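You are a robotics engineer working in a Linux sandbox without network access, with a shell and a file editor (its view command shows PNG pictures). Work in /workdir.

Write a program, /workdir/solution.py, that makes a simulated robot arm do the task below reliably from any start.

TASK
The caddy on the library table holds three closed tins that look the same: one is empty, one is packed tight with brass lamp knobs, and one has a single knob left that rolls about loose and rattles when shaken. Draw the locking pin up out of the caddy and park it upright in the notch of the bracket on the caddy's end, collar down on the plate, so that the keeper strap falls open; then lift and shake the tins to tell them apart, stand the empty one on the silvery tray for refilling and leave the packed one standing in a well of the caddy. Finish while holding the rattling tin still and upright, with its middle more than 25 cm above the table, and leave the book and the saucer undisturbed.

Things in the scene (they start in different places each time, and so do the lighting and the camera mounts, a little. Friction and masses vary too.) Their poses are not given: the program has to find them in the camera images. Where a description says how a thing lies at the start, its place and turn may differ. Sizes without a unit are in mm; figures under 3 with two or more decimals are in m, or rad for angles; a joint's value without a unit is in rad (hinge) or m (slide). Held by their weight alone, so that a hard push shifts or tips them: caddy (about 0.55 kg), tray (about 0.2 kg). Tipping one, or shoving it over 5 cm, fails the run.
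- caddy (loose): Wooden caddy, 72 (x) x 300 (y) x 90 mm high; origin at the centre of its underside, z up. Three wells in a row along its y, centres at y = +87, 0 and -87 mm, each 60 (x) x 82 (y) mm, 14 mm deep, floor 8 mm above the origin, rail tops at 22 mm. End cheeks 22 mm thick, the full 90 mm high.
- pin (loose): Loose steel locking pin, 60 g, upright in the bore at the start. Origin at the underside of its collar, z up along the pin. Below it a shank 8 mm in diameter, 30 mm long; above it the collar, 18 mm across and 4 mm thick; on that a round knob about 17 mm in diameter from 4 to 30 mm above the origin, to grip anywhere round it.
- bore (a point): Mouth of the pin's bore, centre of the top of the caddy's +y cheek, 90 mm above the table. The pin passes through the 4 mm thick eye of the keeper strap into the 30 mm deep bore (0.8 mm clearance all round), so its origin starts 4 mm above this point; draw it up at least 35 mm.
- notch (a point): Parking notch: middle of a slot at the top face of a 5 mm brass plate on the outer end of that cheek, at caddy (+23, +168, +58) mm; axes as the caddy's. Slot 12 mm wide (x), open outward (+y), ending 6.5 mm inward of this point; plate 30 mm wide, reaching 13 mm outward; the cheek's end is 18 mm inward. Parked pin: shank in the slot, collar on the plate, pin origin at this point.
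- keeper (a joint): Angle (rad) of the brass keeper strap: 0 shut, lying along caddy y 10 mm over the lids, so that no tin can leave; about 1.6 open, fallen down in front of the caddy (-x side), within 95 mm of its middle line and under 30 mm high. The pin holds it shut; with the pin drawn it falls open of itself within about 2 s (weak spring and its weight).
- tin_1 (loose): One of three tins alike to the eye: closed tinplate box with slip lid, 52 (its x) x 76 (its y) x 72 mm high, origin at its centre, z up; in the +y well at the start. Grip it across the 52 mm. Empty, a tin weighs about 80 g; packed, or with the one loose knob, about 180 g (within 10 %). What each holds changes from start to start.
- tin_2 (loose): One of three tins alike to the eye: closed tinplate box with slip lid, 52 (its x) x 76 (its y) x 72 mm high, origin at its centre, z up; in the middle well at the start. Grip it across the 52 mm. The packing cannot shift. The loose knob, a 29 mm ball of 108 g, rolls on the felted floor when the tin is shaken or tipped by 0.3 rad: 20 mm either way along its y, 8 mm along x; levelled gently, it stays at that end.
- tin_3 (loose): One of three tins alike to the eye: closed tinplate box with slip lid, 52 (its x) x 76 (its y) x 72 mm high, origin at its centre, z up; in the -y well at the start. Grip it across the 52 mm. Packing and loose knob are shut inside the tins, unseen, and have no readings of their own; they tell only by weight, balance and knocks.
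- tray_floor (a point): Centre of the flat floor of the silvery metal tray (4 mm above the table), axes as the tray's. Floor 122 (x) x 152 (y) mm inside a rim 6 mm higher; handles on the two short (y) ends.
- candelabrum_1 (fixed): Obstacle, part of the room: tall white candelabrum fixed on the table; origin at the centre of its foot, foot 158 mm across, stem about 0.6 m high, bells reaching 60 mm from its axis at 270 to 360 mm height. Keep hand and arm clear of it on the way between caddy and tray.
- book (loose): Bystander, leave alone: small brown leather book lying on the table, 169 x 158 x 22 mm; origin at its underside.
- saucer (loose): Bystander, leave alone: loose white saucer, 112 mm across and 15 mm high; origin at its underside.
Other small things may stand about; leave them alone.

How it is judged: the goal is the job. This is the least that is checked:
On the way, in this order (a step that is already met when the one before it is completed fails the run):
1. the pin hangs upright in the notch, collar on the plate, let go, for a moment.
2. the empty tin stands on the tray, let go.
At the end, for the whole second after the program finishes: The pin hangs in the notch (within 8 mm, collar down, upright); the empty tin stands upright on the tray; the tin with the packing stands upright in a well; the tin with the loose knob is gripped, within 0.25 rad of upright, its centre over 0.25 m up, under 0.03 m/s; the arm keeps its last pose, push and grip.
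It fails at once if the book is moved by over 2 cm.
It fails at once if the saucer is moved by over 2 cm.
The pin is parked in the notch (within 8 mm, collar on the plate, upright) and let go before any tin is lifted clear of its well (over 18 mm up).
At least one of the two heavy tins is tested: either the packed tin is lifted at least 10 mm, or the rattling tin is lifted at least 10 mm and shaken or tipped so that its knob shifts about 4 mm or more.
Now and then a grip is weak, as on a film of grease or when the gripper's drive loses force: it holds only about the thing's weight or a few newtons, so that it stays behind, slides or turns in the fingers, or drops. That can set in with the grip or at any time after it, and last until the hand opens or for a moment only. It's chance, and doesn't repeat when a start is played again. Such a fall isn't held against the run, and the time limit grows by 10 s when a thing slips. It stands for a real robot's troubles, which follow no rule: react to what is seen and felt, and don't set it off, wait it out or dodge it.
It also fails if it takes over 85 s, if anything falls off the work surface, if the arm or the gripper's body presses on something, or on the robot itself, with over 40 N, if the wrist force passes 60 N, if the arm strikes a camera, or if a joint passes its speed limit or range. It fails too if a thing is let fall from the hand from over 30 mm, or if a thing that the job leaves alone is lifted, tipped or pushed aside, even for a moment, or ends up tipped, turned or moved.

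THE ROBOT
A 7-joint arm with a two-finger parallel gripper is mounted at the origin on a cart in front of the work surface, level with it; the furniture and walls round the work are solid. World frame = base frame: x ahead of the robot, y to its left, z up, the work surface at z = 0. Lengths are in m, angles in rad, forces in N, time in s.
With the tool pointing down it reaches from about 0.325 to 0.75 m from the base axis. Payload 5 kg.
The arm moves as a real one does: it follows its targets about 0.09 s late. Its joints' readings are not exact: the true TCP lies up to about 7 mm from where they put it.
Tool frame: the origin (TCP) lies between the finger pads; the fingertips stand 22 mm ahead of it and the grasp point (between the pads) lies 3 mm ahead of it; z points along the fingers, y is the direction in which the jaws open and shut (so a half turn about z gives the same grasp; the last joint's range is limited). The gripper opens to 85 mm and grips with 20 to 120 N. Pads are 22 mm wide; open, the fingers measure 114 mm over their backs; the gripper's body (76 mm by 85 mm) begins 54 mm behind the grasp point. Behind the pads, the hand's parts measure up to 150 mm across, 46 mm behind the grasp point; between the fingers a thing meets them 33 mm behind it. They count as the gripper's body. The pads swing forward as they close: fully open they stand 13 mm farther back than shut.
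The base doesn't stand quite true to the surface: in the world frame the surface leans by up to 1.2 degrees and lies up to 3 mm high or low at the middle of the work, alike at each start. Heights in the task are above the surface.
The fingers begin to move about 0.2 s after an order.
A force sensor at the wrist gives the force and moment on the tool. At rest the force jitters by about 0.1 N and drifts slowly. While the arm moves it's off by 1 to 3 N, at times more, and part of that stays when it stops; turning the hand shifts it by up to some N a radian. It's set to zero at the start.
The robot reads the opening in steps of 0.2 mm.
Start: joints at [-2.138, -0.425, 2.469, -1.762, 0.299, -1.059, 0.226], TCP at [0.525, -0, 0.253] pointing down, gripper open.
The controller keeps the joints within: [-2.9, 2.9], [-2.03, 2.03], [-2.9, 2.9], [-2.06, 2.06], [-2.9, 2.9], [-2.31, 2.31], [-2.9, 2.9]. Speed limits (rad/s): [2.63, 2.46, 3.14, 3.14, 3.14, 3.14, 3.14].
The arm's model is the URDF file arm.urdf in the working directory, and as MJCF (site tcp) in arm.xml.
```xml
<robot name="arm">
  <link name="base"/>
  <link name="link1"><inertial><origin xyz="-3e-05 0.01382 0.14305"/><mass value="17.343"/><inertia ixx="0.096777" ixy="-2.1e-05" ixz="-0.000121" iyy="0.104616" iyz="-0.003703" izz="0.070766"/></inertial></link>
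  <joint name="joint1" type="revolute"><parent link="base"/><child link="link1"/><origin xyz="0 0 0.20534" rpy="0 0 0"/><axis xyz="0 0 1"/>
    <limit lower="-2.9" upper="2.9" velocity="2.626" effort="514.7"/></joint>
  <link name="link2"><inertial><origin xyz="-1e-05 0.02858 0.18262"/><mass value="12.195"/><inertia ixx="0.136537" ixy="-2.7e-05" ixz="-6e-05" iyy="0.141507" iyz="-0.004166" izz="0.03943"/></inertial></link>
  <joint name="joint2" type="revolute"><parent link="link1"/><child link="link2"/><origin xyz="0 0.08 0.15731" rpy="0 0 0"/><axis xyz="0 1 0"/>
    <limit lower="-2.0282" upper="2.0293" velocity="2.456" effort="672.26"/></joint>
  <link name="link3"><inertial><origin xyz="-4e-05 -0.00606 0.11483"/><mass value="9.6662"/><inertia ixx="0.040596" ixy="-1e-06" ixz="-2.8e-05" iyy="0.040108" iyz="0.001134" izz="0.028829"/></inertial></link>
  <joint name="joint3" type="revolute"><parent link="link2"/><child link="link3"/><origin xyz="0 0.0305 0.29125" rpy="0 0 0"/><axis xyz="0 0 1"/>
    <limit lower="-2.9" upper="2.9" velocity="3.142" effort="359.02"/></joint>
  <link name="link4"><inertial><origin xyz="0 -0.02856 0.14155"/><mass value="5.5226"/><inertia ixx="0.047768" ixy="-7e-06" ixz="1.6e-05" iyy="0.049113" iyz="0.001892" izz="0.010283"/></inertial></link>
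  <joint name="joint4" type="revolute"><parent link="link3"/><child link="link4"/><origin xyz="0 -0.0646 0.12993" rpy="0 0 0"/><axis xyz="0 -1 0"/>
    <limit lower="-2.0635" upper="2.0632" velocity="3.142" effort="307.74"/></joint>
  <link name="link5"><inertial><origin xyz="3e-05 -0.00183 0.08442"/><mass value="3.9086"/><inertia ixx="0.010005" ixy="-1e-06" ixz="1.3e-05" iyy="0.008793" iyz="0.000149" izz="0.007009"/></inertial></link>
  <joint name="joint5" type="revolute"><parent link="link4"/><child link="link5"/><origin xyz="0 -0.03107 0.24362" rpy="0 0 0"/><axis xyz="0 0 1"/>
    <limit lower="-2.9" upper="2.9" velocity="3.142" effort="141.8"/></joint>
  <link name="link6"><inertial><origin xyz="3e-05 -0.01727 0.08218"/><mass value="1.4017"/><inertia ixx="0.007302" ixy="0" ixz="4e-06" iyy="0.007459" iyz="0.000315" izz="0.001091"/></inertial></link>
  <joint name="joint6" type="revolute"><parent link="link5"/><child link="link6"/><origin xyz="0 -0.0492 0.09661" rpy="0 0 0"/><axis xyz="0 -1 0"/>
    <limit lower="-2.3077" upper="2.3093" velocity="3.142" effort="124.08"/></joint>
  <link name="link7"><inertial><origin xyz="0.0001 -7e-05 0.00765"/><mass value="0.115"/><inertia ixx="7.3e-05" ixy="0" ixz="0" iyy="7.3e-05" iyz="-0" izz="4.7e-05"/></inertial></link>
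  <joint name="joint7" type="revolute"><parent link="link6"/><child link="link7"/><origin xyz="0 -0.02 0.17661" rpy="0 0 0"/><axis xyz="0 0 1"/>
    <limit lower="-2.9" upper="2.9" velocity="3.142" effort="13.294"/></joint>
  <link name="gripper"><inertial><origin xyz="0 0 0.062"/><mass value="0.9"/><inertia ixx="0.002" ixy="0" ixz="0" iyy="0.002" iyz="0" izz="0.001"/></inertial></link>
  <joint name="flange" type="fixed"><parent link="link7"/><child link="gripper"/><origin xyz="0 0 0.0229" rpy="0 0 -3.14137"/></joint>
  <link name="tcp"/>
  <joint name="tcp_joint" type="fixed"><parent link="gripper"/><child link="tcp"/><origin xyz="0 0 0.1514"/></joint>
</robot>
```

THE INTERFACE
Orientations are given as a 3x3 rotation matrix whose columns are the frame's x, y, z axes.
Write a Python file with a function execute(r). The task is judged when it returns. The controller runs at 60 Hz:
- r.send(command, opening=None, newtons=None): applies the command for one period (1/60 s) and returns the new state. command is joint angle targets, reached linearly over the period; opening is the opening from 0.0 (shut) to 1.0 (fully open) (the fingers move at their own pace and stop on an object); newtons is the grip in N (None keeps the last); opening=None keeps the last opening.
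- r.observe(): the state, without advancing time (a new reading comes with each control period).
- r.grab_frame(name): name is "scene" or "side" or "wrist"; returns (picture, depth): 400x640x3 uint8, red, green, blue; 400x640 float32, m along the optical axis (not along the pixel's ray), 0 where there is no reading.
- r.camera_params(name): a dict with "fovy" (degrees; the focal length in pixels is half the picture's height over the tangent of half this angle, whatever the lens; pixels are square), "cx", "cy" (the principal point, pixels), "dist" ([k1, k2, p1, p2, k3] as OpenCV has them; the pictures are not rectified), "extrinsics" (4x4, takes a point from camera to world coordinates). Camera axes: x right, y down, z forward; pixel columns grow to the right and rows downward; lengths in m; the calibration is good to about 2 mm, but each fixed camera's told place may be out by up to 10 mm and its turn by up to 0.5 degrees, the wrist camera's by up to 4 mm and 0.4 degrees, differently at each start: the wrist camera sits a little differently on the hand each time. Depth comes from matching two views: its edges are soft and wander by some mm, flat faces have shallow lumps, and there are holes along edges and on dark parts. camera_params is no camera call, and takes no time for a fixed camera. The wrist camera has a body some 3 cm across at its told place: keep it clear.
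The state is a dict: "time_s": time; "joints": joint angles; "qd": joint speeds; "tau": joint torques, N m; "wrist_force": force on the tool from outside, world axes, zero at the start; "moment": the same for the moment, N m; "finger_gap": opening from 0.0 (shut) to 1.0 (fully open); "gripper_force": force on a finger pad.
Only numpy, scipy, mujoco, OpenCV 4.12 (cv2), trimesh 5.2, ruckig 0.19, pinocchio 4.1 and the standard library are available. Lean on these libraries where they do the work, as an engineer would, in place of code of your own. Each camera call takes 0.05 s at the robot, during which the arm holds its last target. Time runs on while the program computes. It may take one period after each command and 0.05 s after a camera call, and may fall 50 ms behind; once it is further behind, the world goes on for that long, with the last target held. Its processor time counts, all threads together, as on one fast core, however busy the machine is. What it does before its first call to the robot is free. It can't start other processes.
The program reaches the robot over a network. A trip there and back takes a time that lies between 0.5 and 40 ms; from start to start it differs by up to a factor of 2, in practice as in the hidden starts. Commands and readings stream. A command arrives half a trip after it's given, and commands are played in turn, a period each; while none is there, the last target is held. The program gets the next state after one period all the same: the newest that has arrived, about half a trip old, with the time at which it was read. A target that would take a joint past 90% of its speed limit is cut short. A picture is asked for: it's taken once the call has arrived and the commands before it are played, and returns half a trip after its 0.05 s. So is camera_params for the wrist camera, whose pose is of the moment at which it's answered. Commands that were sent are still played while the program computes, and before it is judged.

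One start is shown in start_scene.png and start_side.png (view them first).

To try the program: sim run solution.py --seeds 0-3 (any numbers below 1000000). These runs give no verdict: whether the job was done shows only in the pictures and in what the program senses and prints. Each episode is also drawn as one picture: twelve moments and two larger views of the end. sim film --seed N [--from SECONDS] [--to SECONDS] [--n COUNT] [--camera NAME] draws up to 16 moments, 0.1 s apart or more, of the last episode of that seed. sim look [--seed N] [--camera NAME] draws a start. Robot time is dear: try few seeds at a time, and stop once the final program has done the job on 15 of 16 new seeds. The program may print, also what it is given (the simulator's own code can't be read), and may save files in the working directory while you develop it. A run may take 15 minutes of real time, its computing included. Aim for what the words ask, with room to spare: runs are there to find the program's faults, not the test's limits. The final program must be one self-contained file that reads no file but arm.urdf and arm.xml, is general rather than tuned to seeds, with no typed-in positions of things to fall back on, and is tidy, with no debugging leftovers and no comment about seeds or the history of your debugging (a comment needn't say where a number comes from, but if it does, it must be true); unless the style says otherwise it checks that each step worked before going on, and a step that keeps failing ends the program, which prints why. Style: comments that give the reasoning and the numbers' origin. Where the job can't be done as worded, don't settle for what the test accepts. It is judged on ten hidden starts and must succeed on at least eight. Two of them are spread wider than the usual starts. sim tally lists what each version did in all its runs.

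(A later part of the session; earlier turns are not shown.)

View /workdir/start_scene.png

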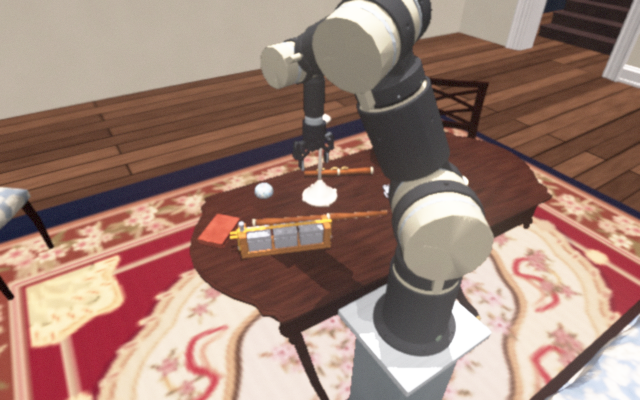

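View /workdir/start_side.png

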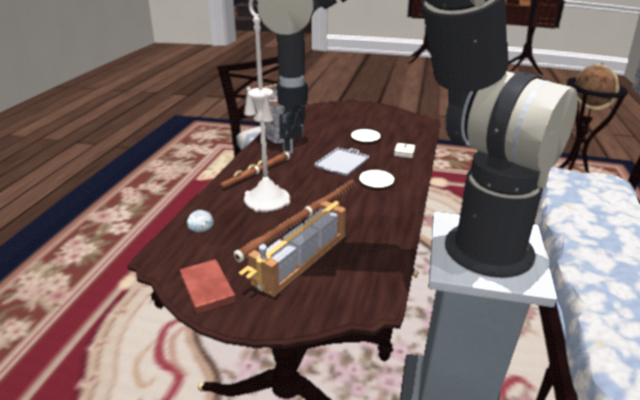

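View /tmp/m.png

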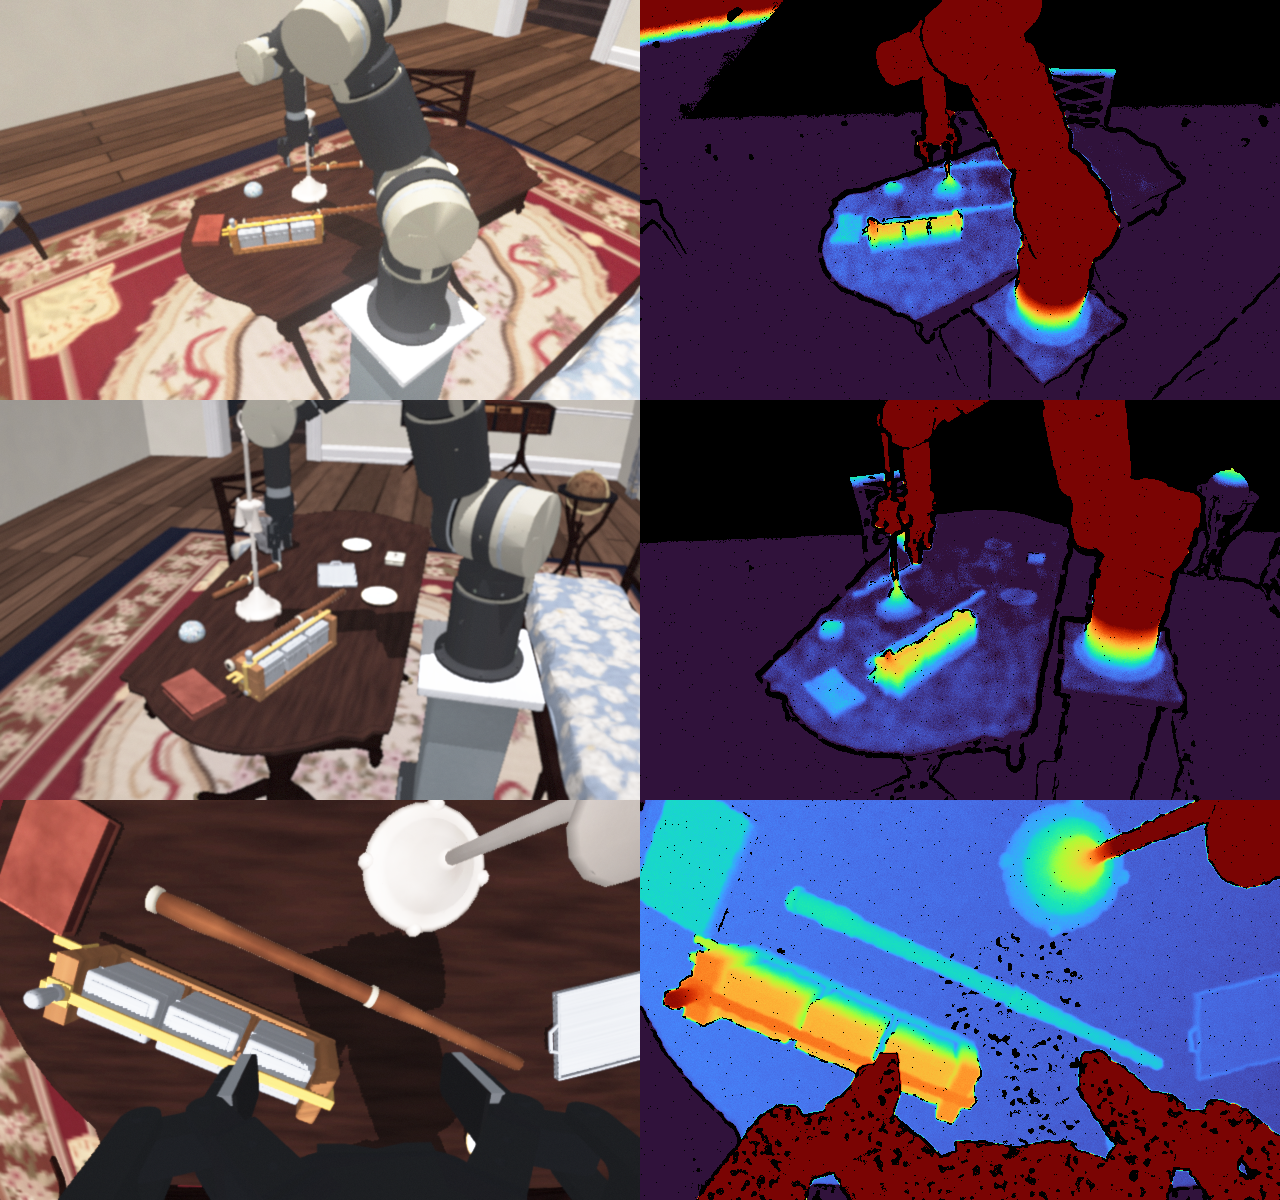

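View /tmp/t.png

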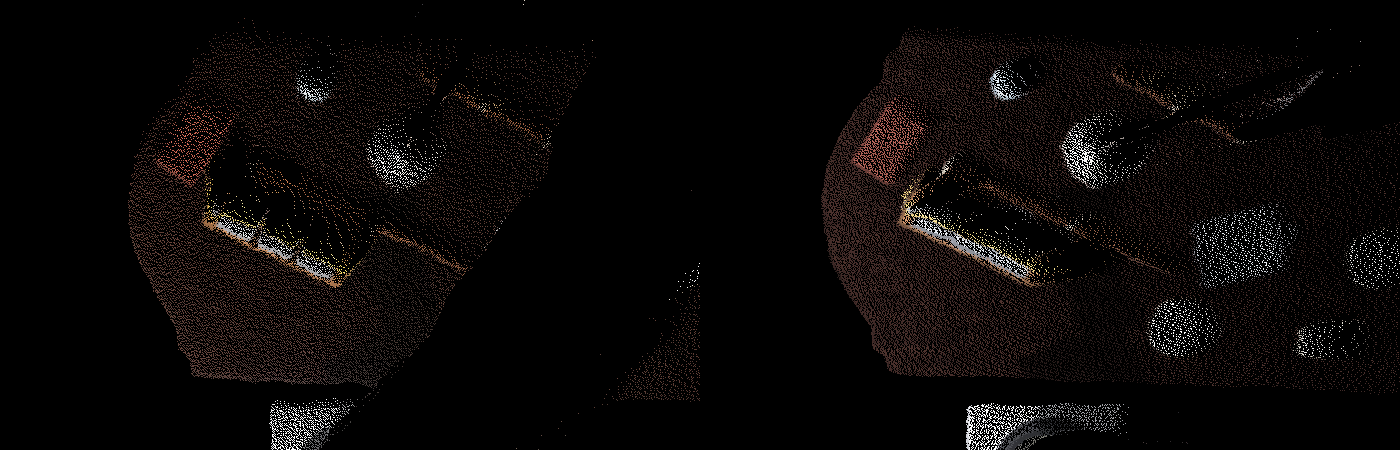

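```bash
cd /workdir; cat > dev/kin.py <<'E'
import numpy as np, mujoco
from scipy.spatial.transform import Rotation as Rot
M=mujoco.MjModel.from_xml_path('/workdir/arm.xml');D=mujoco.MjData(M)
QM=np.array([2.9,2.03,2.9,2.06,2.9,2.31,2.9])
def fk(q):
    D.qpos[:]=q;mujoco.mj_kinematics(M,D);T=np.eye(4);T[:3,:3]=D.site_xmat[0].reshape(3,3);T[:3,3]=D.site_xpos[0];return T
def ik(T,q,n=3,null=0.02):
    q=q.copy();J=np.zeros((6,7))
    for i in range(n):
        C=fk(q);mujoco.mj_comPos(M,D);mujoco.mj_jacSite(M,D,J[:3],J[3:],0)
        e=np.r_[T[:3,3]-C[:3,3],Rot.from_matrix(T[:3,:3]@C[:3,:3].T).as_rotvec()]
        w=np.clip((QM-abs(q))/0.6,0.02,1)**2
        Ji=(w[:,None]*J.T)@np.linalg.inv((J*w)@J.T+1e-7*np.eye(6))
        q+=Ji@e
    return q
def down(p,yaw):
    T=np.eye(4);T[:3,:3]=Rot.from_euler('z',yaw).as_matrix()@R0;T[:3,3]=p;return T
q0=np.array([-2.138,-0.425,2.469,-1.762,0.299,-1.059,0.226])
R0=np.round(fk(q0)[:3,:3])
if __name__=='__main__':
    np.set_printoptions(precision=3,suppress=True,linewidth=150)
    print(fk(q0));print(D.xpos)
    import pickle;d=pickle.load(open('dev/p0.pkl','rb'));print(np.linalg.inv(fk(d['s']['joints']))@d['wrist'][2]['extrinsics'])
    W=[(.525,0,.253,0),(.45,.15,.3,1.1),(.53,.29,.1,1.1),(.42,.06,.06,1.1),(.36,.06,.06,1.1),(.40,-.1,.14,1.0),(.40,-.25,.14,.8),(.46,-.39,.06,.5),(.46,-.39,.3,.5),(.40,-.1,.3,1.0),(.42,.1,.32,1.1)]
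    q=q0
    for a,b in zip(W,W[1:]):
        for s in np.linspace(0,1,100):
            w=np.array(a)*(1-s)+np.array(b)*s;q=ik(down(w[:3],w[3]),q)
        fk(q);print(b,q,'\n   ',D.xpos[4:8].ravel())
E
python dev/kin.py
```

```text
[[ 1.    -0.    -0.     0.525]
 [-0.    -1.    -0.     0.   ]
 [-0.     0.    -1.     0.253]
 [ 0.     0.     0.     1.   ]]
[[ 0.     0.     0.   ]
 [ 0.     0.     0.205]
 [ 0.067 -0.043  0.363]
 [ 0.158  0.042  0.628]
 [ 0.209  0.029  0.763]
 [ 0.427  0.049  0.652]
 [ 0.521  0.02   0.604]
 [ 0.525  0.     0.428]
 [ 0.525  0.     0.405]]
[[ 0.    -0.965 -0.262  0.066]
 [ 1.     0.    -0.    -0.014]
 [ 0.    -0.262  0.965 -0.12 ]
 [ 0.     0.     0.     1.   ]]
(0.45, 0.15, 0.3, 1.1) [-1.744 -0.112  2.601 -1.886  0.063 -1.16  -0.265] 
    [ 0.166 -0.015  0.785  0.339  0.131  0.689  0.435  0.163  0.651  0.45   0.15   0.474]
(0.53, 0.29, 0.1, 1.1) [-1.91  -0.84   2.679 -1.562  0.458 -0.85  -0.504] 
    [0.257 0.222 0.665 0.431 0.307 0.515 0.519 0.307 0.451 0.53  0.29  0.274]
(0.42, 0.06, 0.06, 1.1) [-1.993 -1.916  1.405 -2.078  1.804 -1.875 -1.965] 
    [0.262 0.34  0.28  0.413 0.175 0.382 0.435 0.073 0.411 0.42  0.06  0.234]
(0.36, 0.06, 0.06, 1.1) [-1.976 -2.032  1.326 -2.25   1.808 -2.035 -2.071] 
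    [0.247 0.335 0.231 0.368 0.17  0.368 0.377 0.071 0.411 0.36  0.06  0.234]
(0.4, -0.1, 0.14, 1.0) [-2.196 -1.21   1.743 -2.111  1.337 -1.246 -2.096] 
    [ 0.316  0.23   0.571  0.42   0.013  0.522  0.418 -0.091  0.491  0.4   -0.1    0.314]
(0.4, -0.25, 0.14, 0.8) [-2.793 -0.451  2.748 -2.069  0.273 -0.67  -1.025] 
    [ 0.21  -0.105  0.752  0.357 -0.169  0.567  0.404 -0.231  0.491  0.4   -0.25   0.314]
(0.46, -0.39, 0.06, 0.5) [-2.947 -1.394  1.933 -1.498  1.356 -1.229 -1.734] 
    [ 0.422 -0.053  0.496  0.495 -0.281  0.443  0.479 -0.383  0.411  0.46  -0.39   0.234]
(0.46, -0.39, 0.3, 0.5) [-2.945 -1.041  1.779 -1.261  1.005 -1.555 -1.503] 
    [ 0.349 -0.057  0.63   0.466 -0.271  0.652  0.477 -0.379  0.651  0.46  -0.39   0.474]
(0.4, -0.1, 0.3, 1.0) [-2.667 -1.609  0.8   -1.732  1.468 -2.337 -2.283] 
    [ 0.406  0.135  0.393  0.447 -0.014  0.584  0.419 -0.094  0.651  0.4   -0.1    0.474]
(0.42, 0.1, 0.32, 1.1) [-2.199 -1.562  0.801 -1.636  1.497 -2.337 -1.826] 
    [0.3   0.302 0.413 0.414 0.198 0.604 0.433 0.115 0.671 0.42  0.1   0.494]
```

```bash
cd /workdir; cat > dev/kin2.py <<'E'
import sys;sys.path.insert(0,'dev')
from kin import *
np.set_printoptions(precision=2,suppress=True,linewidth=170)
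def ik3(T,q,q3):
    q=q.copy();J=np.zeros((6,7));q[2]=q3;k=[0,1,3,4,5,6]
    for i in range(60):
        C=fk(q);mujoco.mj_comPos(M,D);mujoco.mj_jacSite(M,D,J[:3],J[3:],0)
        e=np.r_[T[:3,3]-C[:3,3],Rot.from_matrix(T[:3,:3]@C[:3,:3].T).as_rotvec()]
        d=np.linalg.solve(J[:,k].T@J[:,k]+1e-5*np.eye(6),J[:,k].T@e);q[k]+=d*min(1,.2/(abs(d).max()+1e-9))
    return q,np.linalg.norm(e)
for w in [(.53,.29,.1,1.1),(.42,.06,.06,1.1),(.37,.06,.06,1.1),(.42,.1,.3,1.1),(.42,-.12,.14,1.1),(.46,-.39,.06,.5),(.40,-.45,.06,.5)]:
    print(w);q=q0
    for q3 in (2.85,2.5,2.2,1.9,1.6,1.3,1.0):
        q,e=ik3(down(w[:3],w[3]),q,q3);fk(q);print('  ',q,'%.4f'%e,D.xpos[4:7].ravel())
E
python dev/kin2.py; for s in 1 2 3 4 5 6; do sim look --seed $s --camera side; done;  python -c "
import cv2,numpy as np
ims=[cv2.imread(f'pics/look_{i}.png') for i in range(7,13)]
cv2.imwrite('/tmp/m.png',np.vstack([np.hstack(ims[i:i+2]) for i in (0,2,4)]))"
```

View /tmp/m.png

```text
(0.53, 0.29, 0.1, 1.1)
   [-1.99 -0.78  2.85 -1.57  0.28 -0.83 -0.35] 0.0000 [0.27 0.19 0.67 0.43 0.29 0.52 0.52 0.3  0.45]
   [-1.84 -0.92  2.5  -1.55  0.66 -0.9  -0.67] 0.0000 [0.24 0.26 0.65 0.43 0.32 0.51 0.52 0.31 0.45]
   [-1.76 -1.1   2.2  -1.51  0.99 -1.05 -0.92] 0.0000 [0.21 0.32 0.6  0.44 0.34 0.5  0.53 0.31 0.45]
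   [-1.74 -1.33  1.9  -1.48  1.29 -1.27 -1.1 ] 0.0000 [0.2  0.37 0.52 0.44 0.36 0.48 0.53 0.31 0.45]
   [-1.78 -1.57  1.6  -1.45  1.56 -1.54 -1.19] 0.0000 [0.2  0.39 0.43 0.44 0.37 0.45 0.53 0.31 0.45]
   [-1.86 -1.76  1.3  -1.42  1.81 -1.8  -1.19] 0.0000 [0.21 0.38 0.34 0.44 0.37 0.43 0.53 0.31 0.45]
   [-1.99 -1.9   1.   -1.38  2.05 -2.03 -1.12] 0.0000 [0.24 0.35 0.28 0.44 0.36 0.41 0.53 0.31 0.45]
(0.42, 0.06, 0.06, 1.1)
   [-2.1  -0.59  2.85 -2.24  0.46 -0.37 -0.73] 0.0000 [0.26 0.1  0.72 0.36 0.11 0.5  0.41 0.08 0.41]
   [-1.95 -0.77  2.5  -2.17  0.98 -0.53 -1.31] 0.0000 [0.25 0.19 0.69 0.39 0.14 0.49 0.42 0.08 0.41]
   [-1.88 -1.02  2.2  -2.13  1.31 -0.79 -1.68] 0.0000 [0.24 0.27 0.63 0.4  0.16 0.48 0.43 0.08 0.41]
   [-1.87 -1.36  1.9  -2.11  1.55 -1.18 -1.9 ] 0.0000 [0.24 0.34 0.51 0.41 0.17 0.45 0.43 0.07 0.41]
   [-1.92 -1.72  1.6  -2.09  1.72 -1.62 -1.97] 0.0000 [0.25 0.36 0.36 0.41 0.18 0.41 0.44 0.07 0.41]
   [-2.04 -2.    1.3  -2.07  1.85 -2.   -1.94] 0.0000 [0.27 0.32 0.24 0.41 0.17 0.37 0.43 0.07 0.41]
   [-2.19 -2.18  1.   -2.03  1.99 -2.28 -1.84] 0.0000 [0.28 0.26 0.17 0.41 0.16 0.35 0.43 0.07 0.41]
(0.37, 0.06, 0.06, 1.1)
   [-1.98 -0.54  2.85 -2.4   0.58 -0.27 -0.76] 0.0000 [0.24 0.11 0.73 0.32 0.12 0.5  0.36 0.08 0.41]
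   [-1.87 -0.72  2.5  -2.31  1.12 -0.46 -1.41] 0.0000 [0.23 0.19 0.7  0.35 0.14 0.5  0.38 0.08 0.41]
   [-1.81 -0.98  2.2  -2.28  1.42 -0.75 -1.79] 0.0000 [0.22 0.28 0.64 0.36 0.16 0.48 0.38 0.08 0.41]
   [-1.8  -1.36  1.9  -2.26  1.62 -1.18 -2.  ] 0.0000 [0.22 0.36 0.51 0.37 0.17 0.45 0.39 0.07 0.41]
   [-1.87 -1.75  1.6  -2.25  1.73 -1.66 -2.07] 0.0000 [0.23 0.37 0.35 0.37 0.18 0.4  0.39 0.07 0.41]
   [-2.   -2.04  1.3  -2.22  1.82 -2.05 -2.04] 0.0000 [0.25 0.33 0.23 0.38 0.17 0.37 0.39 0.07 0.41]
   [-2.15 -2.22  1.   -2.18  1.92 -2.34 -1.95] 0.0000 [0.27 0.27 0.15 0.38 0.16 0.34 0.39 0.07 0.41]
(0.42, 0.1, 0.3, 1.1)
   [-1.93  0.03  2.85 -2.   -0.01 -1.17 -0.18] 0.0000 [ 0.15 -0.09  0.78  0.31  0.07  0.69  0.4   0.11  0.65]
   [-1.54  0.21  2.5  -2.08 -0.13 -1.23 -0.09] 0.0000 [ 0.17 -0.12  0.77  0.31  0.06  0.68  0.4   0.11  0.65]
   [-1.31  0.21  2.2  -2.11 -0.23 -1.13 -0.09] 0.0740 [ 0.18 -0.09  0.76  0.33  0.07  0.66  0.42  0.12  0.62]
   [-1.23 -0.08  1.9  -2.05  0.09 -1.02 -0.49] 0.0566 [0.13 0.02 0.79 0.32 0.12 0.67 0.42 0.13 0.62]
   [-1.09 -0.17  1.6  -2.01  0.19 -1.14 -0.66] 0.0000 [0.1  0.06 0.79 0.31 0.13 0.69 0.41 0.12 0.65]
   [-0.77 -0.04  1.3  -1.99  0.04 -1.16 -0.59] 0.0000 [0.1  0.03 0.79 0.31 0.12 0.69 0.41 0.12 0.65]
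   [-0.5   0.04  1.   -1.94 -0.03 -1.18 -0.59] 0.0000 [0.1  0.03 0.78 0.31 0.12 0.69 0.41 0.12 0.65]
(0.42, -0.12, 0.14, 1.1)
   [-2.51 -0.34  2.85 -2.2   0.17 -0.62 -0.88] 0.0000 [ 0.2  -0.07  0.77  0.35 -0.06  0.57  0.42 -0.1   0.49]
   [-2.3  -0.46  2.5  -2.18  0.47 -0.63 -1.24] 0.0000 [ 0.22  0.01  0.76  0.37 -0.04  0.57  0.42 -0.1   0.49]
   [-2.22 -0.69  2.2  -2.12  0.84 -0.76 -1.67] 0.0000 [ 0.26  0.09  0.72  0.4  -0.03  0.56  0.43 -0.1   0.49]
   [-2.23 -1.03  1.9  -2.06  1.19 -1.06 -2.06] 0.0000 [ 0.31  0.18  0.63  0.43 -0.01  0.54  0.44 -0.11  0.49]
   [-2.31 -1.41  1.6  -2.02  1.44 -1.48 -2.28] 0.0000 [ 0.36  0.22  0.49  0.45 -0.    0.5   0.44 -0.11  0.49]
   [-2.45 -1.73  1.3  -1.98  1.61 -1.88 -2.36] 0.0000 [ 0.39  0.2   0.36  0.46 -0.01  0.46  0.44 -0.11  0.49]
   [-2.62 -1.94  1.   -1.93  1.77 -2.21 -2.33] 0.0000 [ 0.4   0.14  0.26  0.46 -0.02  0.43  0.44 -0.11  0.49]
(0.46, -0.39, 0.06, 0.5)
   [-3.2  -0.86  2.85 -1.58  0.32 -0.75 -0.99] 0.0000 [ 0.3  -0.19  0.65  0.43 -0.3   0.48  0.47 -0.37  0.41]
   [-3.05 -1.    2.5  -1.55  0.74 -0.84 -1.33] 0.0000 [ 0.35 -0.13  0.62  0.46 -0.29  0.48  0.47 -0.38  0.41]
   [-2.97 -1.19  2.2  -1.52  1.08 -1.01 -1.58] 0.0000 [ 0.39 -0.08  0.57  0.48 -0.29  0.46  0.48 -0.38  0.41]
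   [-2.95 -1.42  1.9  -1.5   1.39 -1.26 -1.75] 0.0000 [ 0.42 -0.05  0.49  0.5  -0.28  0.44  0.48 -0.38  0.41]
   [-2.98 -1.65  1.6  -1.47  1.65 -1.53 -1.81] 0.0000 [ 0.44 -0.04  0.39  0.5  -0.28  0.41  0.48 -0.38  0.41]
   [-3.07 -1.85  1.3  -1.44  1.89 -1.79 -1.79] 0.0000 [ 0.43 -0.06  0.31  0.5  -0.28  0.39  0.48 -0.38  0.41]
   [-3.19 -1.99  1.   -1.41  2.12 -2.01 -1.71] 0.0000 [ 0.4  -0.09  0.24  0.49 -0.28  0.37  0.48 -0.38  0.41]
(0.4, -0.45, 0.06, 0.5)
   [-3.34 -0.85  2.85 -1.59  0.32 -0.75 -1.13] 0.0000 [ 0.27 -0.23  0.65  0.39 -0.36  0.48  0.41 -0.43  0.41]
   [-3.19 -1.    2.5  -1.56  0.74 -0.84 -1.48] 0.0000 [ 0.33 -0.18  0.62  0.42 -0.35  0.48  0.42 -0.44  0.41]
   [-3.11 -1.19  2.2  -1.53  1.09 -1.01 -1.73] 0.0000 [ 0.38 -0.14  0.57  0.44 -0.35  0.46  0.42 -0.44  0.41]
   [-3.09 -1.42  1.9  -1.5   1.39 -1.26 -1.89] 0.0000 [ 0.41 -0.11  0.49  0.45 -0.35  0.44  0.42 -0.45  0.41]
   [-3.12 -1.65  1.6  -1.47  1.65 -1.53 -1.96] 0.0000 [ 0.43 -0.1   0.39  0.46 -0.35  0.41  0.42 -0.45  0.41]
   [-3.2  -1.85  1.3  -1.45  1.89 -1.79 -1.94] 0.0000 [ 0.42 -0.12  0.31  0.46 -0.35  0.39  0.42 -0.45  0.41]
   [-3.33 -1.99  1.   -1.42  2.12 -2.01 -1.85] 0.0000 [ 0.39 -0.15  0.24  0.45 -0.35  0.37  0.42 -0.45  0.41]
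picture: /workdir/pics/look_7.png
picture: /workdir/pics/look_8.png
picture: /workdir/pics/look_9.png
picture: /workdir/pics/look_10.png
picture: /workdir/pics/look_11.png
picture: /workdir/pics/look_12.png
```

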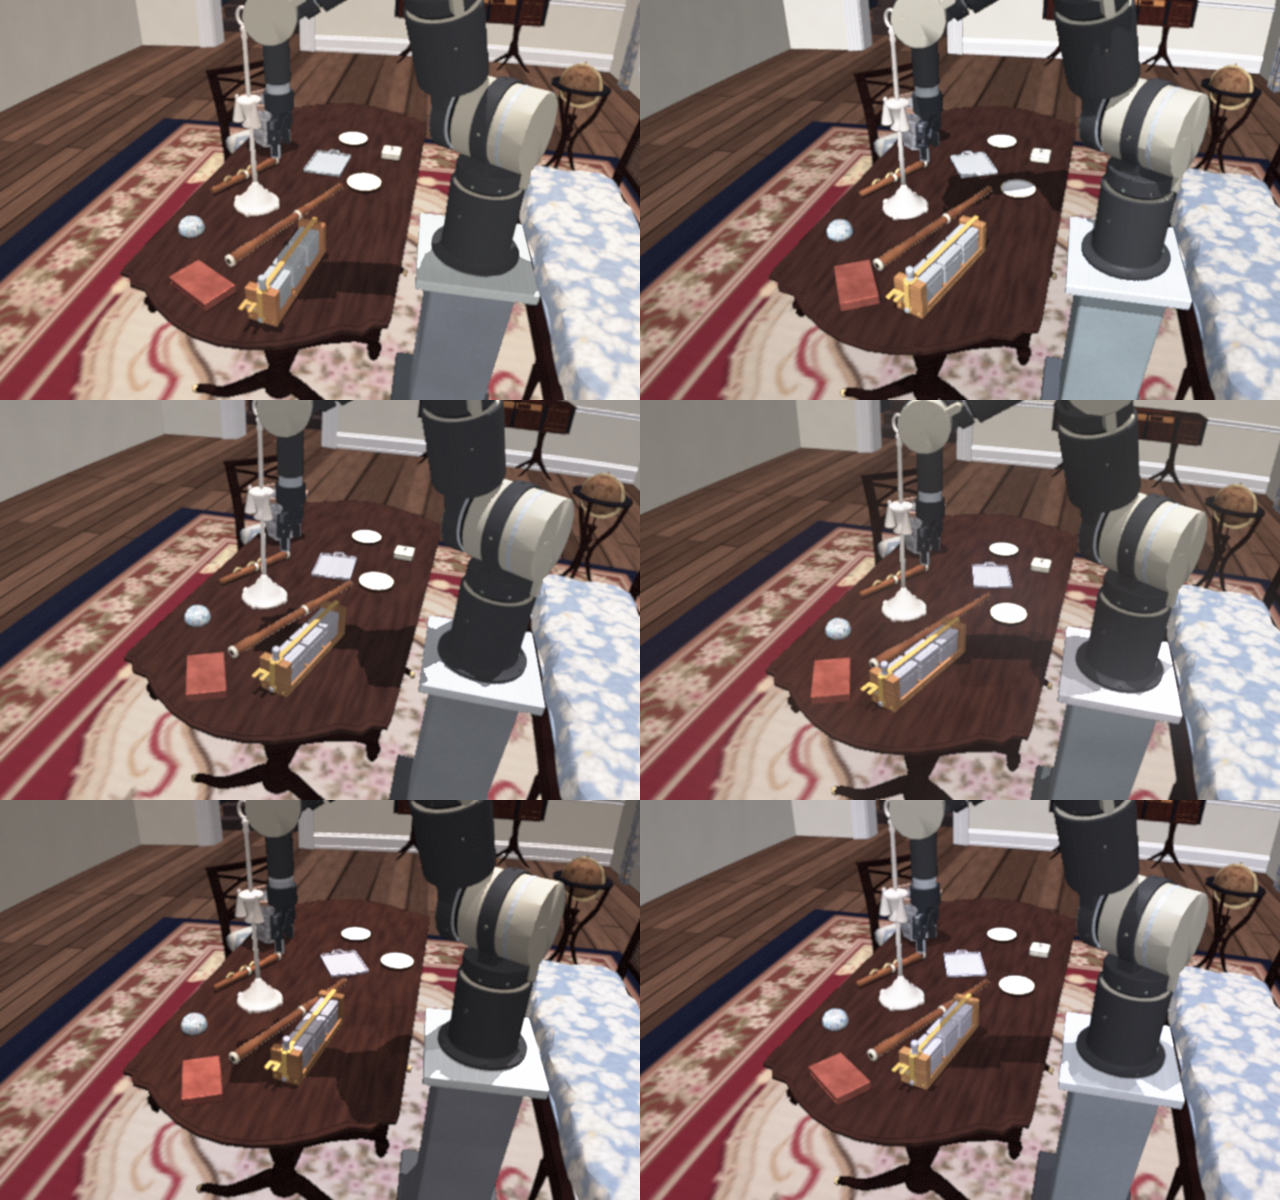

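```bash
cd /workdir; cat > dev/kin3.py <<'E'
import sys;sys.path.insert(0,'dev')
from kin import *
np.set_printoptions(precision=2,suppress=True,linewidth=170)
def ikf(T,q,j,v):
    q=q.copy();J=np.zeros((6,7));q[j]=v;k=[i for i in range(7) if i!=j]
    for i in range(80):
        C=fk(q);mujoco.mj_comPos(M,D);mujoco.mj_jacSite(M,D,J[:3],J[3:],0)
        e=np.r_[T[:3,3]-C[:3,3],Rot.from_matrix(T[:3,:3]@C[:3,:3].T).as_rotvec()]
        d=np.linalg.solve(J[:,k].T@J[:,k]+1e-5*np.eye(6),J[:,k].T@e);q[k]+=d*min(1,.2/(abs(d).max()+1e-9))
    return q,np.linalg.norm(e)
if __name__=='__main__':
  for w in [(.53,.29,.1,1.1),(.42,.06,.06,1.1),(.37,.06,.06,1.1),(.42,.1,.3,1.1),(.42,-.12,.14,1.1),(.46,-.39,.06,.5)]:
    print(w)
    for q3 in (1.2,.8,.4,0,-.4,-.8,-1.2):
        q,e=ikf(down(w[:3],w[3]),np.array([np.arctan2(w[1],w[0]),.5,0,-1.8,0,-.8,-.5]),2,q3);fk(q);print('  ',q,'%.4f'%e,D.xpos[4:7].ravel())
  for w in [(.525,0,.253,0),(.47,.1,.3,.5),(.45,.15,.3,1.1),(.45,.15,.25,1.1)]:
    print(w);q=q0
    for q1 in np.arange(-2.1,.6,.3):
        q,e=ikf(down(w[:3],w[3]),q,0,q1);fk(q);print('  ',q,'%.4f'%e,D.xpos[4:7].ravel())
E
python dev/kin3.py
```

```text
(0.53, 0.29, 0.1, 1.1)
   [-0.18  0.82  1.2  -1.77 -0.83 -1.16  0.19] 0.0000 [0.36 0.02 0.61 0.44 0.22 0.49 0.51 0.3  0.45]
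   [ 0.07  0.74  0.8  -1.64 -0.6  -1.02 -0.03] 0.0000 [0.31 0.09 0.64 0.43 0.25 0.5  0.51 0.3  0.45]
   [ 0.35  0.76  0.4  -1.48 -0.33 -0.97 -0.27] 0.0000 [0.27 0.15 0.65 0.43 0.28 0.51 0.52 0.3  0.45]
   [ 0.59  0.86  0.   -1.3  -0.   -0.99 -0.51] 0.0000 [0.24 0.22 0.64 0.42 0.3  0.5  0.52 0.31 0.45]
   [ 0.77  1.02 -0.4  -1.13  0.39 -1.06 -0.75] 0.0000 [0.21 0.28 0.61 0.43 0.33 0.5  0.52 0.31 0.45]
   [ 0.87  1.21 -0.8  -1.01  0.81 -1.2  -0.95] 0.0000 [0.2  0.33 0.55 0.43 0.34 0.49 0.53 0.31 0.45]
   [ 0.88  1.41 -1.2  -0.95  1.22 -1.37 -1.1 ] 0.0000 [0.19 0.37 0.49 0.44 0.36 0.47 0.53 0.31 0.45]
(0.42, 0.06, 0.06, 1.1)
   [-0.66  0.56  1.2  -2.43 -0.88 -0.69  0.14] 0.0000 [ 0.27 -0.1   0.69  0.33  0.02  0.49  0.4   0.07  0.41]
   [-0.37  0.5   0.8  -2.32 -0.7  -0.57 -0.11] 0.0000 [ 0.25 -0.03  0.71  0.33  0.05  0.49  0.4   0.07  0.41]
   [-0.05  0.53  0.4  -2.17 -0.41 -0.51 -0.43] 0.0000 [0.24 0.04 0.71 0.34 0.09 0.5  0.41 0.08 0.41]
   [ 0.27  0.63  0.   -1.98 -0.   -0.54 -0.83] 0.0000 [0.23 0.11 0.7  0.35 0.11 0.49 0.41 0.08 0.41]
   [ 0.53  0.8  -0.4  -1.79  0.48 -0.65 -1.25] 0.0000 [0.22 0.19 0.67 0.37 0.14 0.49 0.42 0.08 0.41]
   [ 0.7   1.06 -0.8  -1.65  0.95 -0.87 -1.61] 0.0000 [0.22 0.27 0.61 0.39 0.16 0.47 0.43 0.08 0.41]
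   [ 0.76  1.37 -1.2  -1.58  1.36 -1.2  -1.85] 0.0000 [0.23 0.34 0.5  0.4  0.17 0.45 0.43 0.07 0.41]
(0.37, 0.06, 0.06, 1.1)
   [-0.64  0.47  1.2  -2.59 -0.9  -0.56  0.24] 0.0000 [ 0.25 -0.08  0.71  0.29  0.03  0.49  0.35  0.06  0.41]
   [-0.35  0.43  0.8  -2.48 -0.75 -0.46 -0.01] 0.0000 [ 0.23 -0.01  0.73  0.29  0.05  0.5   0.35  0.07  0.41]
   [-0.02  0.47  0.4  -2.33 -0.45 -0.41 -0.35] 0.0000 [0.21 0.05 0.73 0.29 0.08 0.5  0.36 0.07 0.41]
   [ 0.31  0.56  0.   -2.14  0.   -0.44 -0.79] 0.0000 [0.2  0.11 0.72 0.31 0.11 0.5  0.36 0.08 0.41]
   [ 0.58  0.74 -0.4  -1.94  0.51 -0.56 -1.27] 0.0000 [0.19 0.19 0.69 0.33 0.14 0.49 0.37 0.08 0.41]
   [ 0.76  1.   -0.8  -1.8   1.   -0.8  -1.67] 0.0000 [0.19 0.27 0.63 0.35 0.16 0.48 0.38 0.08 0.41]
   [ 0.82  1.35 -1.2  -1.73  1.4  -1.18 -1.93] 0.0000 [0.21 0.35 0.51 0.36 0.17 0.45 0.38 0.07 0.41]
(0.42, 0.1, 0.3, 1.1)
   [-0.68 -0.01  1.2  -1.98  0.01 -1.17 -0.58] 0.0000 [0.1  0.03 0.78 0.31 0.12 0.69 0.41 0.12 0.65]
   [-0.32  0.08  0.8  -1.9  -0.06 -1.19 -0.6 ] 0.0000 [0.1  0.04 0.78 0.31 0.12 0.69 0.41 0.12 0.65]
   [ 0.03  0.16  0.4  -1.79 -0.07 -1.21 -0.65] 0.0000 [0.09 0.05 0.77 0.31 0.12 0.69 0.41 0.12 0.65]
   [ 0.36  0.26  0.   -1.66 -0.   -1.22 -0.74] 0.0000 [0.09 0.08 0.77 0.31 0.13 0.68 0.41 0.12 0.65]
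   [ 0.65  0.41 -0.4  -1.54  0.16 -1.23 -0.88] 0.0000 [0.08 0.13 0.76 0.32 0.15 0.68 0.42 0.12 0.65]
   [ 0.84  0.62 -0.8  -1.43  0.45 -1.29 -1.1 ] 0.0000 [0.09 0.2  0.73 0.33 0.17 0.68 0.42 0.12 0.65]
   [ 0.88  0.89 -1.2  -1.34  0.82 -1.44 -1.38] 0.0000 [0.12 0.28 0.67 0.35 0.19 0.66 0.43 0.12 0.65]
(0.42, -0.12, 0.14, 1.1)
   [-1.07  0.33  1.2  -2.28 -0.45 -0.78 -0.67] 0.0000 [ 0.17 -0.13  0.74  0.33 -0.09  0.56  0.41 -0.1   0.49]
   [-0.78  0.34  0.8  -2.17 -0.35 -0.76 -0.85] 0.0000 [ 0.18 -0.08  0.75  0.34 -0.07  0.56  0.41 -0.1   0.49]
   [-0.46  0.39  0.4  -2.04 -0.22 -0.75 -1.03] 0.0000 [ 0.19 -0.04  0.74  0.35 -0.06  0.56  0.42 -0.1   0.49]
   [-0.15  0.49  0.   -1.89  0.   -0.77 -1.25] 0.0000 [ 0.2   0.02  0.74  0.36 -0.04  0.56  0.42 -0.1   0.49]
   [ 0.12  0.65 -0.4  -1.73  0.33 -0.83 -1.53] 0.0000 [ 0.23  0.08  0.71  0.38 -0.03  0.56  0.43 -0.1   0.49]
   [ 0.29  0.89 -0.8  -1.59  0.74 -0.98 -1.85] 0.0000 [ 0.27  0.15  0.66  0.41 -0.01  0.54  0.43 -0.11  0.49]
   [ 0.34  1.2  -1.2  -1.51  1.16 -1.25 -2.13] 0.0000 [ 0.32  0.21  0.57  0.43 -0.01  0.52  0.44 -0.11  0.49]
(0.46, -0.39, 0.06, 0.5)
   [-1.39  0.9   1.2  -1.81 -0.94 -1.14 -0.36] 0.0000 [ 0.15 -0.35  0.58  0.36 -0.33  0.45  0.46 -0.37  0.41]
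   [-1.14  0.8   0.8  -1.68 -0.68 -0.96 -0.58] 0.0000 [ 0.2  -0.28  0.62  0.39 -0.31  0.47  0.46 -0.37  0.41]
   [-0.86  0.81  0.4  -1.51 -0.37 -0.89 -0.84] 0.0000 [ 0.25 -0.21  0.63  0.41 -0.3   0.47  0.47 -0.37  0.41]
   [-0.61  0.91  0.   -1.32  0.   -0.91 -1.11] 0.0000 [ 0.3  -0.15  0.62  0.44 -0.29  0.47  0.47 -0.37  0.41]
   [-0.43  1.07 -0.4  -1.15  0.42 -0.99 -1.37] 0.0000 [ 0.35 -0.1   0.59  0.46 -0.28  0.46  0.48 -0.38  0.41]
   [-0.34  1.27 -0.8  -1.03  0.85 -1.14 -1.58] 0.0000 [ 0.39 -0.07  0.53  0.48 -0.28  0.45  0.48 -0.38  0.41]
   [-0.32  1.47 -1.2  -0.96  1.27 -1.33 -1.73] 0.0000 [ 0.42 -0.05  0.46  0.49 -0.28  0.43  0.48 -0.38  0.41]
(0.525, 0, 0.253, 0)
   [-2.1  -0.46  2.39 -1.76  0.35 -1.06  0.16] 0.0000 [0.21 0.05 0.76 0.43 0.05 0.65 0.52 0.02 0.6 ]
   [-1.8  -0.6   1.94 -1.74  0.67 -0.98 -0.22] 0.3038 [0.17 0.15 0.75 0.41 0.12 0.68 0.5  0.07 0.64]
   [-1.5  -0.08  1.92 -1.95 -0.13 -0.83  0.54] 0.3828 [ 0.13 -0.02  0.79  0.35  0.04  0.69  0.46  0.03  0.66]
   [-1.2   0.8   2.11 -1.99 -0.74 -1.57  1.11] 0.1033 [ 0.26 -0.27  0.62  0.4  -0.07  0.61  0.49 -0.01  0.62]
   [-0.9   1.46  2.55 -1.94 -0.95 -2.39  1.38] 0.0000 [ 0.39 -0.23  0.37  0.44 -0.05  0.53  0.51  0.    0.6 ]
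   [-0.6   1.76  2.98 -1.86 -1.02 -2.95  1.56] 0.0000 [ 0.44 -0.09  0.27  0.46 -0.02  0.51  0.51  0.    0.6 ]
   [-0.3   1.84  3.36 -1.76 -1.19 -3.36  1.6 ] 0.0000 [ 0.44  0.04  0.27  0.46  0.02  0.51  0.51 -0.    0.6 ]
   [ 0.    1.78  3.77 -1.64 -1.32 -3.78  1.74] 0.0000 [ 0.42  0.16  0.31  0.45  0.05  0.53  0.51 -0.    0.6 ]
   [ 0.3   1.54  4.28 -1.52 -1.58 -4.28  1.92] 0.0000 [ 0.36  0.26  0.43  0.43  0.06  0.56  0.51 -0.01  0.6 ]
   [ 0.6   1.23  4.68 -1.45 -1.82 -4.78  2.05] 0.2694 [0.25 0.3  0.57 0.39 0.11 0.61 0.49 0.07 0.62]
(0.47, 0.1, 0.3, 0.5)
   [-2.1  -0.16  2.88 -1.82  0.04 -1.17  0.26] 0.0000 [ 0.17 -0.05  0.78  0.36  0.09  0.69  0.46  0.11  0.65]
   [-1.8  -0.14  2.5  -1.87  0.09 -1.16  0.17] 0.0000 [ 0.16 -0.02  0.79  0.36  0.1   0.69  0.46  0.12  0.65]
   [-1.5  -0.17  2.1  -1.9   0.14 -1.12  0.04] 0.0599 [0.14 0.03 0.79 0.35 0.12 0.7  0.45 0.12 0.66]
   [-1.2   0.32  2.09 -1.98 -0.32 -1.3   0.5 ] 0.0509 [ 0.2  -0.12  0.74  0.35  0.06  0.68  0.45  0.11  0.66]
   [-0.9   1.12  2.48 -2.   -0.67 -2.05  1.06] 0.0000 [ 0.37 -0.21  0.51  0.4   0.02  0.61  0.45  0.1   0.65]
   [-0.6   1.54  2.86 -1.93 -0.65 -2.66  1.44] 0.0000 [ 0.45 -0.1   0.36  0.42  0.03  0.57  0.45  0.09  0.65]
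   [-0.3   1.73  3.3  -1.75 -0.07 -3.12  2.25] 0.1638 [0.45 0.04 0.3  0.45 0.04 0.55 0.46 0.07 0.65]
   [ 0.    1.73  3.41 -1.77 -1.72 -3.41  0.87] 0.0000 [0.42 0.17 0.31 0.41 0.14 0.56 0.45 0.1  0.65]
   [ 0.3   1.65  3.85 -1.67 -1.57 -3.85  1.3 ] 0.0000 [0.36 0.28 0.37 0.39 0.15 0.58 0.45 0.1  0.65]
   [ 0.6   1.36  4.38 -1.55 -1.79 -4.38  1.62] 0.0000 [0.25 0.33 0.51 0.36 0.14 0.62 0.45 0.09 0.65]
(0.45, 0.15, 0.3, 1.1)
   [-2.1  -0.15  3.02 -1.81  0.02 -1.18 -0.18] 0.0000 [ 0.18 -0.04  0.78  0.34  0.12  0.69  0.43  0.16  0.65]
   [-1.8  -0.12  2.67 -1.88  0.06 -1.16 -0.25] 0.0000 [ 0.17 -0.02  0.78  0.34  0.13  0.69  0.43  0.16  0.65]
   [-1.5  -0.12  2.28 -1.91  0.1  -1.15 -0.36] 0.0000 [0.15 0.01 0.79 0.34 0.14 0.69 0.44 0.16 0.65]
   [-1.2   0.15  2.11 -1.98 -0.17 -1.2  -0.12] 0.0581 [ 0.18 -0.06  0.77  0.33  0.11  0.69  0.43  0.16  0.66]
   [-0.9   0.89  2.37 -2.02 -0.6  -1.8   0.44] 0.0000 [ 0.34 -0.18  0.59  0.38  0.06  0.63  0.43  0.15  0.65]
   [-0.6   1.43  2.74 -1.98 -0.67 -2.46  0.83] 0.0000 [ 0.44 -0.1   0.4   0.41  0.07  0.58  0.43  0.14  0.65]
   [-0.3   1.69  3.14 -1.79 -0.03 -3.04  1.71] 0.0000 [0.45 0.04 0.31 0.44 0.08 0.55 0.44 0.13 0.65]
   [ 0.    1.76  3.49 -1.65  0.21 -3.13  2.14] 0.3895 [0.42 0.17 0.3  0.44 0.12 0.54 0.45 0.13 0.65]
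   [ 0.3   1.76  3.81 -1.63  0.09 -3.13  2.18] 0.7419 [0.35 0.28 0.32 0.42 0.16 0.53 0.43 0.15 0.64]
   [ 0.6   1.71  4.15 -1.63 -0.01 -3.13  2.25] 1.0995 [0.27 0.36 0.36 0.38 0.21 0.52 0.42 0.17 0.61]
(0.45, 0.15, 0.25, 1.1)
   [-2.1  -0.21  3.02 -1.9   0.03 -1.03 -0.19] 0.0000 [ 0.19 -0.02  0.78  0.34  0.13  0.65  0.43  0.16  0.6 ]
   [-1.8  -0.21  2.64 -1.96  0.12 -1.   -0.31] 0.0000 [0.18 0.02 0.78 0.34 0.14 0.65 0.44 0.16 0.6 ]
   [-1.5  -0.54  1.98 -1.91  0.58 -1.03 -0.89] 0.0425 [0.12 0.17 0.75 0.35 0.2  0.65 0.44 0.17 0.61]
   [-1.2   0.12  2.11 -2.1  -0.25 -0.97 -0.06] 0.1862 [ 0.17 -0.05  0.77  0.32  0.11  0.66  0.41  0.16  0.62]
   [-0.9   0.89  2.27 -2.13 -0.64 -1.66  0.43] 0.0000 [ 0.34 -0.19  0.59  0.38  0.06  0.59  0.43  0.15  0.6 ]
   [-0.6   1.54  2.71 -2.08 -0.72 -2.46  0.83] 0.0000 [ 0.44 -0.1   0.35  0.41  0.07  0.53  0.43  0.14  0.6 ]
   [-0.3   1.81  3.14 -1.89 -0.04 -3.07  1.7 ] 0.0000 [0.44 0.05 0.26 0.43 0.08 0.5  0.44 0.13 0.6 ]
   [ 0.    1.82  3.16 -1.84 -2.38 -3.17 -0.34] 0.0007 [0.41 0.18 0.26 0.4  0.2  0.5  0.44 0.16 0.6 ]
   [ 0.3   1.82  3.7  -1.83 -1.52 -3.68  0.68] 0.0000 [0.35 0.28 0.29 0.37 0.18 0.52 0.43 0.15 0.6 ]
   [ 0.6   1.63  4.14 -1.72 -1.59 -4.14  0.94] 0.0000 [0.27 0.36 0.39 0.35 0.19 0.55 0.43 0.14 0.6 ]
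```

```bash
cd /workdir; cat > dev/core.py <<'E'
import cv2
import mujoco
import numpy as np
from scipy import ndimage, optimize
from scipy.spatial.transform import Rotation
cv2.setNumThreads(1)
DT=1/60
Q_MAX=np.array([2.9,2.03,2.9,2.06,2.9,2.31,2.9]);QD=np.array([2.63,2.46,3.14,3.14,3.14,3.14,3.14])
MODEL=mujoco.MjModel.from_xml_path('arm.xml');DATA=mujoco.MjData(MODEL)
def fk(q):
    DATA.qpos[:]=q;mujoco.mj_kinematics(MODEL,DATA);T=np.eye(4);T[:3,:3]=DATA.site_xmat[0].reshape(3,3);T[:3,3]=DATA.site_xpos[0];return T
def ik(T,q):
    q=q.copy();J=np.zeros((6,7));k=[0,1,3,4,5,6]
    for i in range(40):
        C=fk(q)
        e=np.r_[T[:3,3]-C[:3,3],cv2.Rodrigues(T[:3,:3]@C[:3,:3].T)[0].ravel()]
        if abs(e).max()<1e-5:break
        mujoco.mj_comPos(MODEL,DATA);mujoco.mj_jacSite(MODEL,DATA,J[:3],J[3:],0)
        d=np.linalg.solve(J[:,k],e);q[k]+=d*min(1,.3/abs(d).max())
    return q
def tool(p):
    T=np.eye(4);T[:3,:3]=Rotation.from_euler('ZYX',[p[3],p[4],np.pi]).as_matrix();T[:3,3]=p[:3];return T
def ease(s):
    s=np.clip(s,0,1);return s**3*(10-15*s+6*s*s)
RAYS={}
def cloud(name,de,p):
    if name not in RAYS:
        f=200/np.tan(np.radians(p['fovy'])/2)
        u,v=np.meshgrid((np.arange(640)-p['cx'])/f,(np.arange(400)-p['cy'])/f)
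        s=np.ones_like(u);r2=u*u+v*v
        for _ in range(5): s=1/(1+p['dist'][0]*r2*s*s)
        RAYS[name]=np.dstack([u*s,v*s,np.ones_like(u)]).astype(np.float32)
    E=p['extrinsics'].astype(np.float32)
    return (RAYS[name]*de[...,None])@E[:3,:3].T+E[:3,3]
def plane(P):
    P=P[(abs(P[:,2])<.04)&(np.hypot(P[:,0],P[:,1])>.3)&(np.hypot(P[:,0],P[:,1])<.8)][::5];A=np.c_[P[:,:2],np.ones(len(P))];k=np.ones(len(P),bool)
    for t in (.015,.008,.005,.004):
        c=np.linalg.lstsq(A[k],P[k,2],rcond=None)[0];k=abs(A@c-P[:,2])<t
    return c
def coarse(P):
    c=plane(P);h=P[:,2]-P[:,:2]@c[:2]-c[2]
    Q=P[(h>.05)&(h<.11)&(np.hypot(P[:,0],P[:,1])>.25)&(np.hypot(P[:,0],P[:,1])<.85)]
    ij=((Q[:,:2]+1)/.01).astype(int);G=np.zeros((200,200));np.add.at(G,tuple(ij.T),1)
    L,n=ndimage.label(G>2,np.ones((3,3)));l=L[tuple(ij.T)];b=np.argmax(np.bincount(l)[1:])+1
    Q=Q[l==b][:,:2];m=Q.mean(0);v=np.linalg.svd(Q-m,full_matrices=False)[2][0];v*=np.sign(v[1]);n=np.array([v[1],-v[0]])
    ctr=m+v*np.percentile((Q-m)@v,[1,99]).mean()+n*np.percentile((Q-m)@n,[2,98]).mean()
    return ctr,np.arctan2(n[1],n[0]),c
E
cat > dev/p1_tail.py <<'E'
import pickle
def execute(r):
    out={};S={'q':r.observe()['joints'].copy()};log=[]
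    def snap(tag,n='wrist'):
        im,de=r.grab_frame(n);p=r.camera_params(n);out[tag]=(im,de,p,r.observe(),S['q'].copy());return cloud(n,de,p)[de>0]
    def send(q,o=None):
        S['q']=q;s=r.send(q,o);log.append((q,s))
    def hold(t,o=None):
        for i in range(int(t*60)):send(S['q'],o)
    def move(p,t):
        a=S['p'];p=np.array(p,float)
        for i in range(1,int(t*60)+1):send(ik(tool(a+(p-a)*ease(i/int(t*60))),S['q']))
        S['p']=p
    P=snap('side','side');snap('scene','scene');snap('start')
    c,yaw,pl=coarse(P);print(c,yaw,pl)
    ex=np.array([np.cos(yaw),np.sin(yaw)]);ey=np.array([-ex[1],ex[0]])
    S['p']=np.r_[c-.02*ey,.25,yaw+np.pi/2,0]
    q1=ik(tool(S['p']),np.array([.6,.4,-.4,-1.6,.2,-1.1,-.9]));q0=S['q']
    for i in range(1,151):send(q0+(q1-q0)*ease(i/150))
    hold(.4);snap('over');snap('side2','side')
    move(np.r_[c+.139*ey,.17,yaw+np.pi/2,0],1.0);hold(.4);snap('pin')
    hold(1.2,0.4);snap('pin_half')
    hold(.8,0.);snap('pin_shut')
    hold(.1,1.)
    move(np.r_[.42,0.02,.25,1.1,0],1.2);move(np.r_[.40,-.30,.25,0.3,0],1.5);hold(.4);snap('tray')
    out['log']=log
    pickle.dump(out,open('/workdir/dev/p1_%d.pkl'%int(abs(c[0])*1e4),'wb'))
E
cat dev/core.py dev/p1_tail.py > dev/probe1.py; python - <<'E'
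import sys;sys.path.insert(0,'dev')
from core import *
import pickle
d=pickle.load(open('dev/p0.pkl','rb'))
for n in d:
  if n!='s':im,de,p=d[n];print(coarse(cloud(n,de,p)[de>0]))
q0=d['s']['joints'];q1=ik(tool(np.r_[.46,.13,.25,1.15,0]),np.array([.6,.4,-.4,-1.6,.2,-1.1,-.9]));print(q1)
for s in np.linspace(0,1,11):
    T=fk(q0+(q1-q0)*s);print(T[:3,3].round(3),T[:3,2].round(2),DATA.xpos[6].round(3))
E
```

```text
(array([0.46013618, 0.14789221]), np.float32(-0.4420072), array([ 0.00791411,  0.01528417, -0.01225455]))
(array([0.47217468, 0.16175275]), np.float32(-0.47647038), array([ 0.00533615,  0.01199797, -0.0175132 ]))
(array([0.47321356, 0.14609297]), np.float32(-0.43789402), array([ 0.00224276,  0.01185066, -0.00234566]))
[ 0.64377816  0.56347084 -0.4        -1.47039757  0.22947042 -1.15409322
 -0.94398769]
[0.525 0.    0.253] [-0. -0. -1.] [0.521 0.02  0.604]
[0.557 0.041 0.326] [ 0.15  0.05 -0.99] [0.499 0.043 0.672]
[0.571 0.076 0.385] [ 0.26  0.13 -0.96] [0.475 0.049 0.722]
[0.574 0.103 0.423] [ 0.31  0.23 -0.92] [0.458 0.041 0.749]
[0.571 0.122 0.434] [ 0.32  0.32 -0.89] [0.454 0.029 0.752]
[0.564 0.137 0.419] [ 0.28  0.38 -0.88] [0.46  0.022 0.734]
[0.551 0.15  0.383] [ 0.21  0.4  -0.89] [0.472 0.026 0.702]
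[0.531 0.157 0.336] [ 0.13  0.38 -0.92] [0.481 0.043 0.664]
[0.505 0.157 0.29 ] [ 0.05  0.3  -0.95] [0.483 0.071 0.629]
[0.479 0.147 0.257] [ 0.    0.17 -0.99] [0.475 0.107 0.606]
[0.46 0.13 0.25] [-0.  0. -1.] [0.456 0.15  0.601]
```

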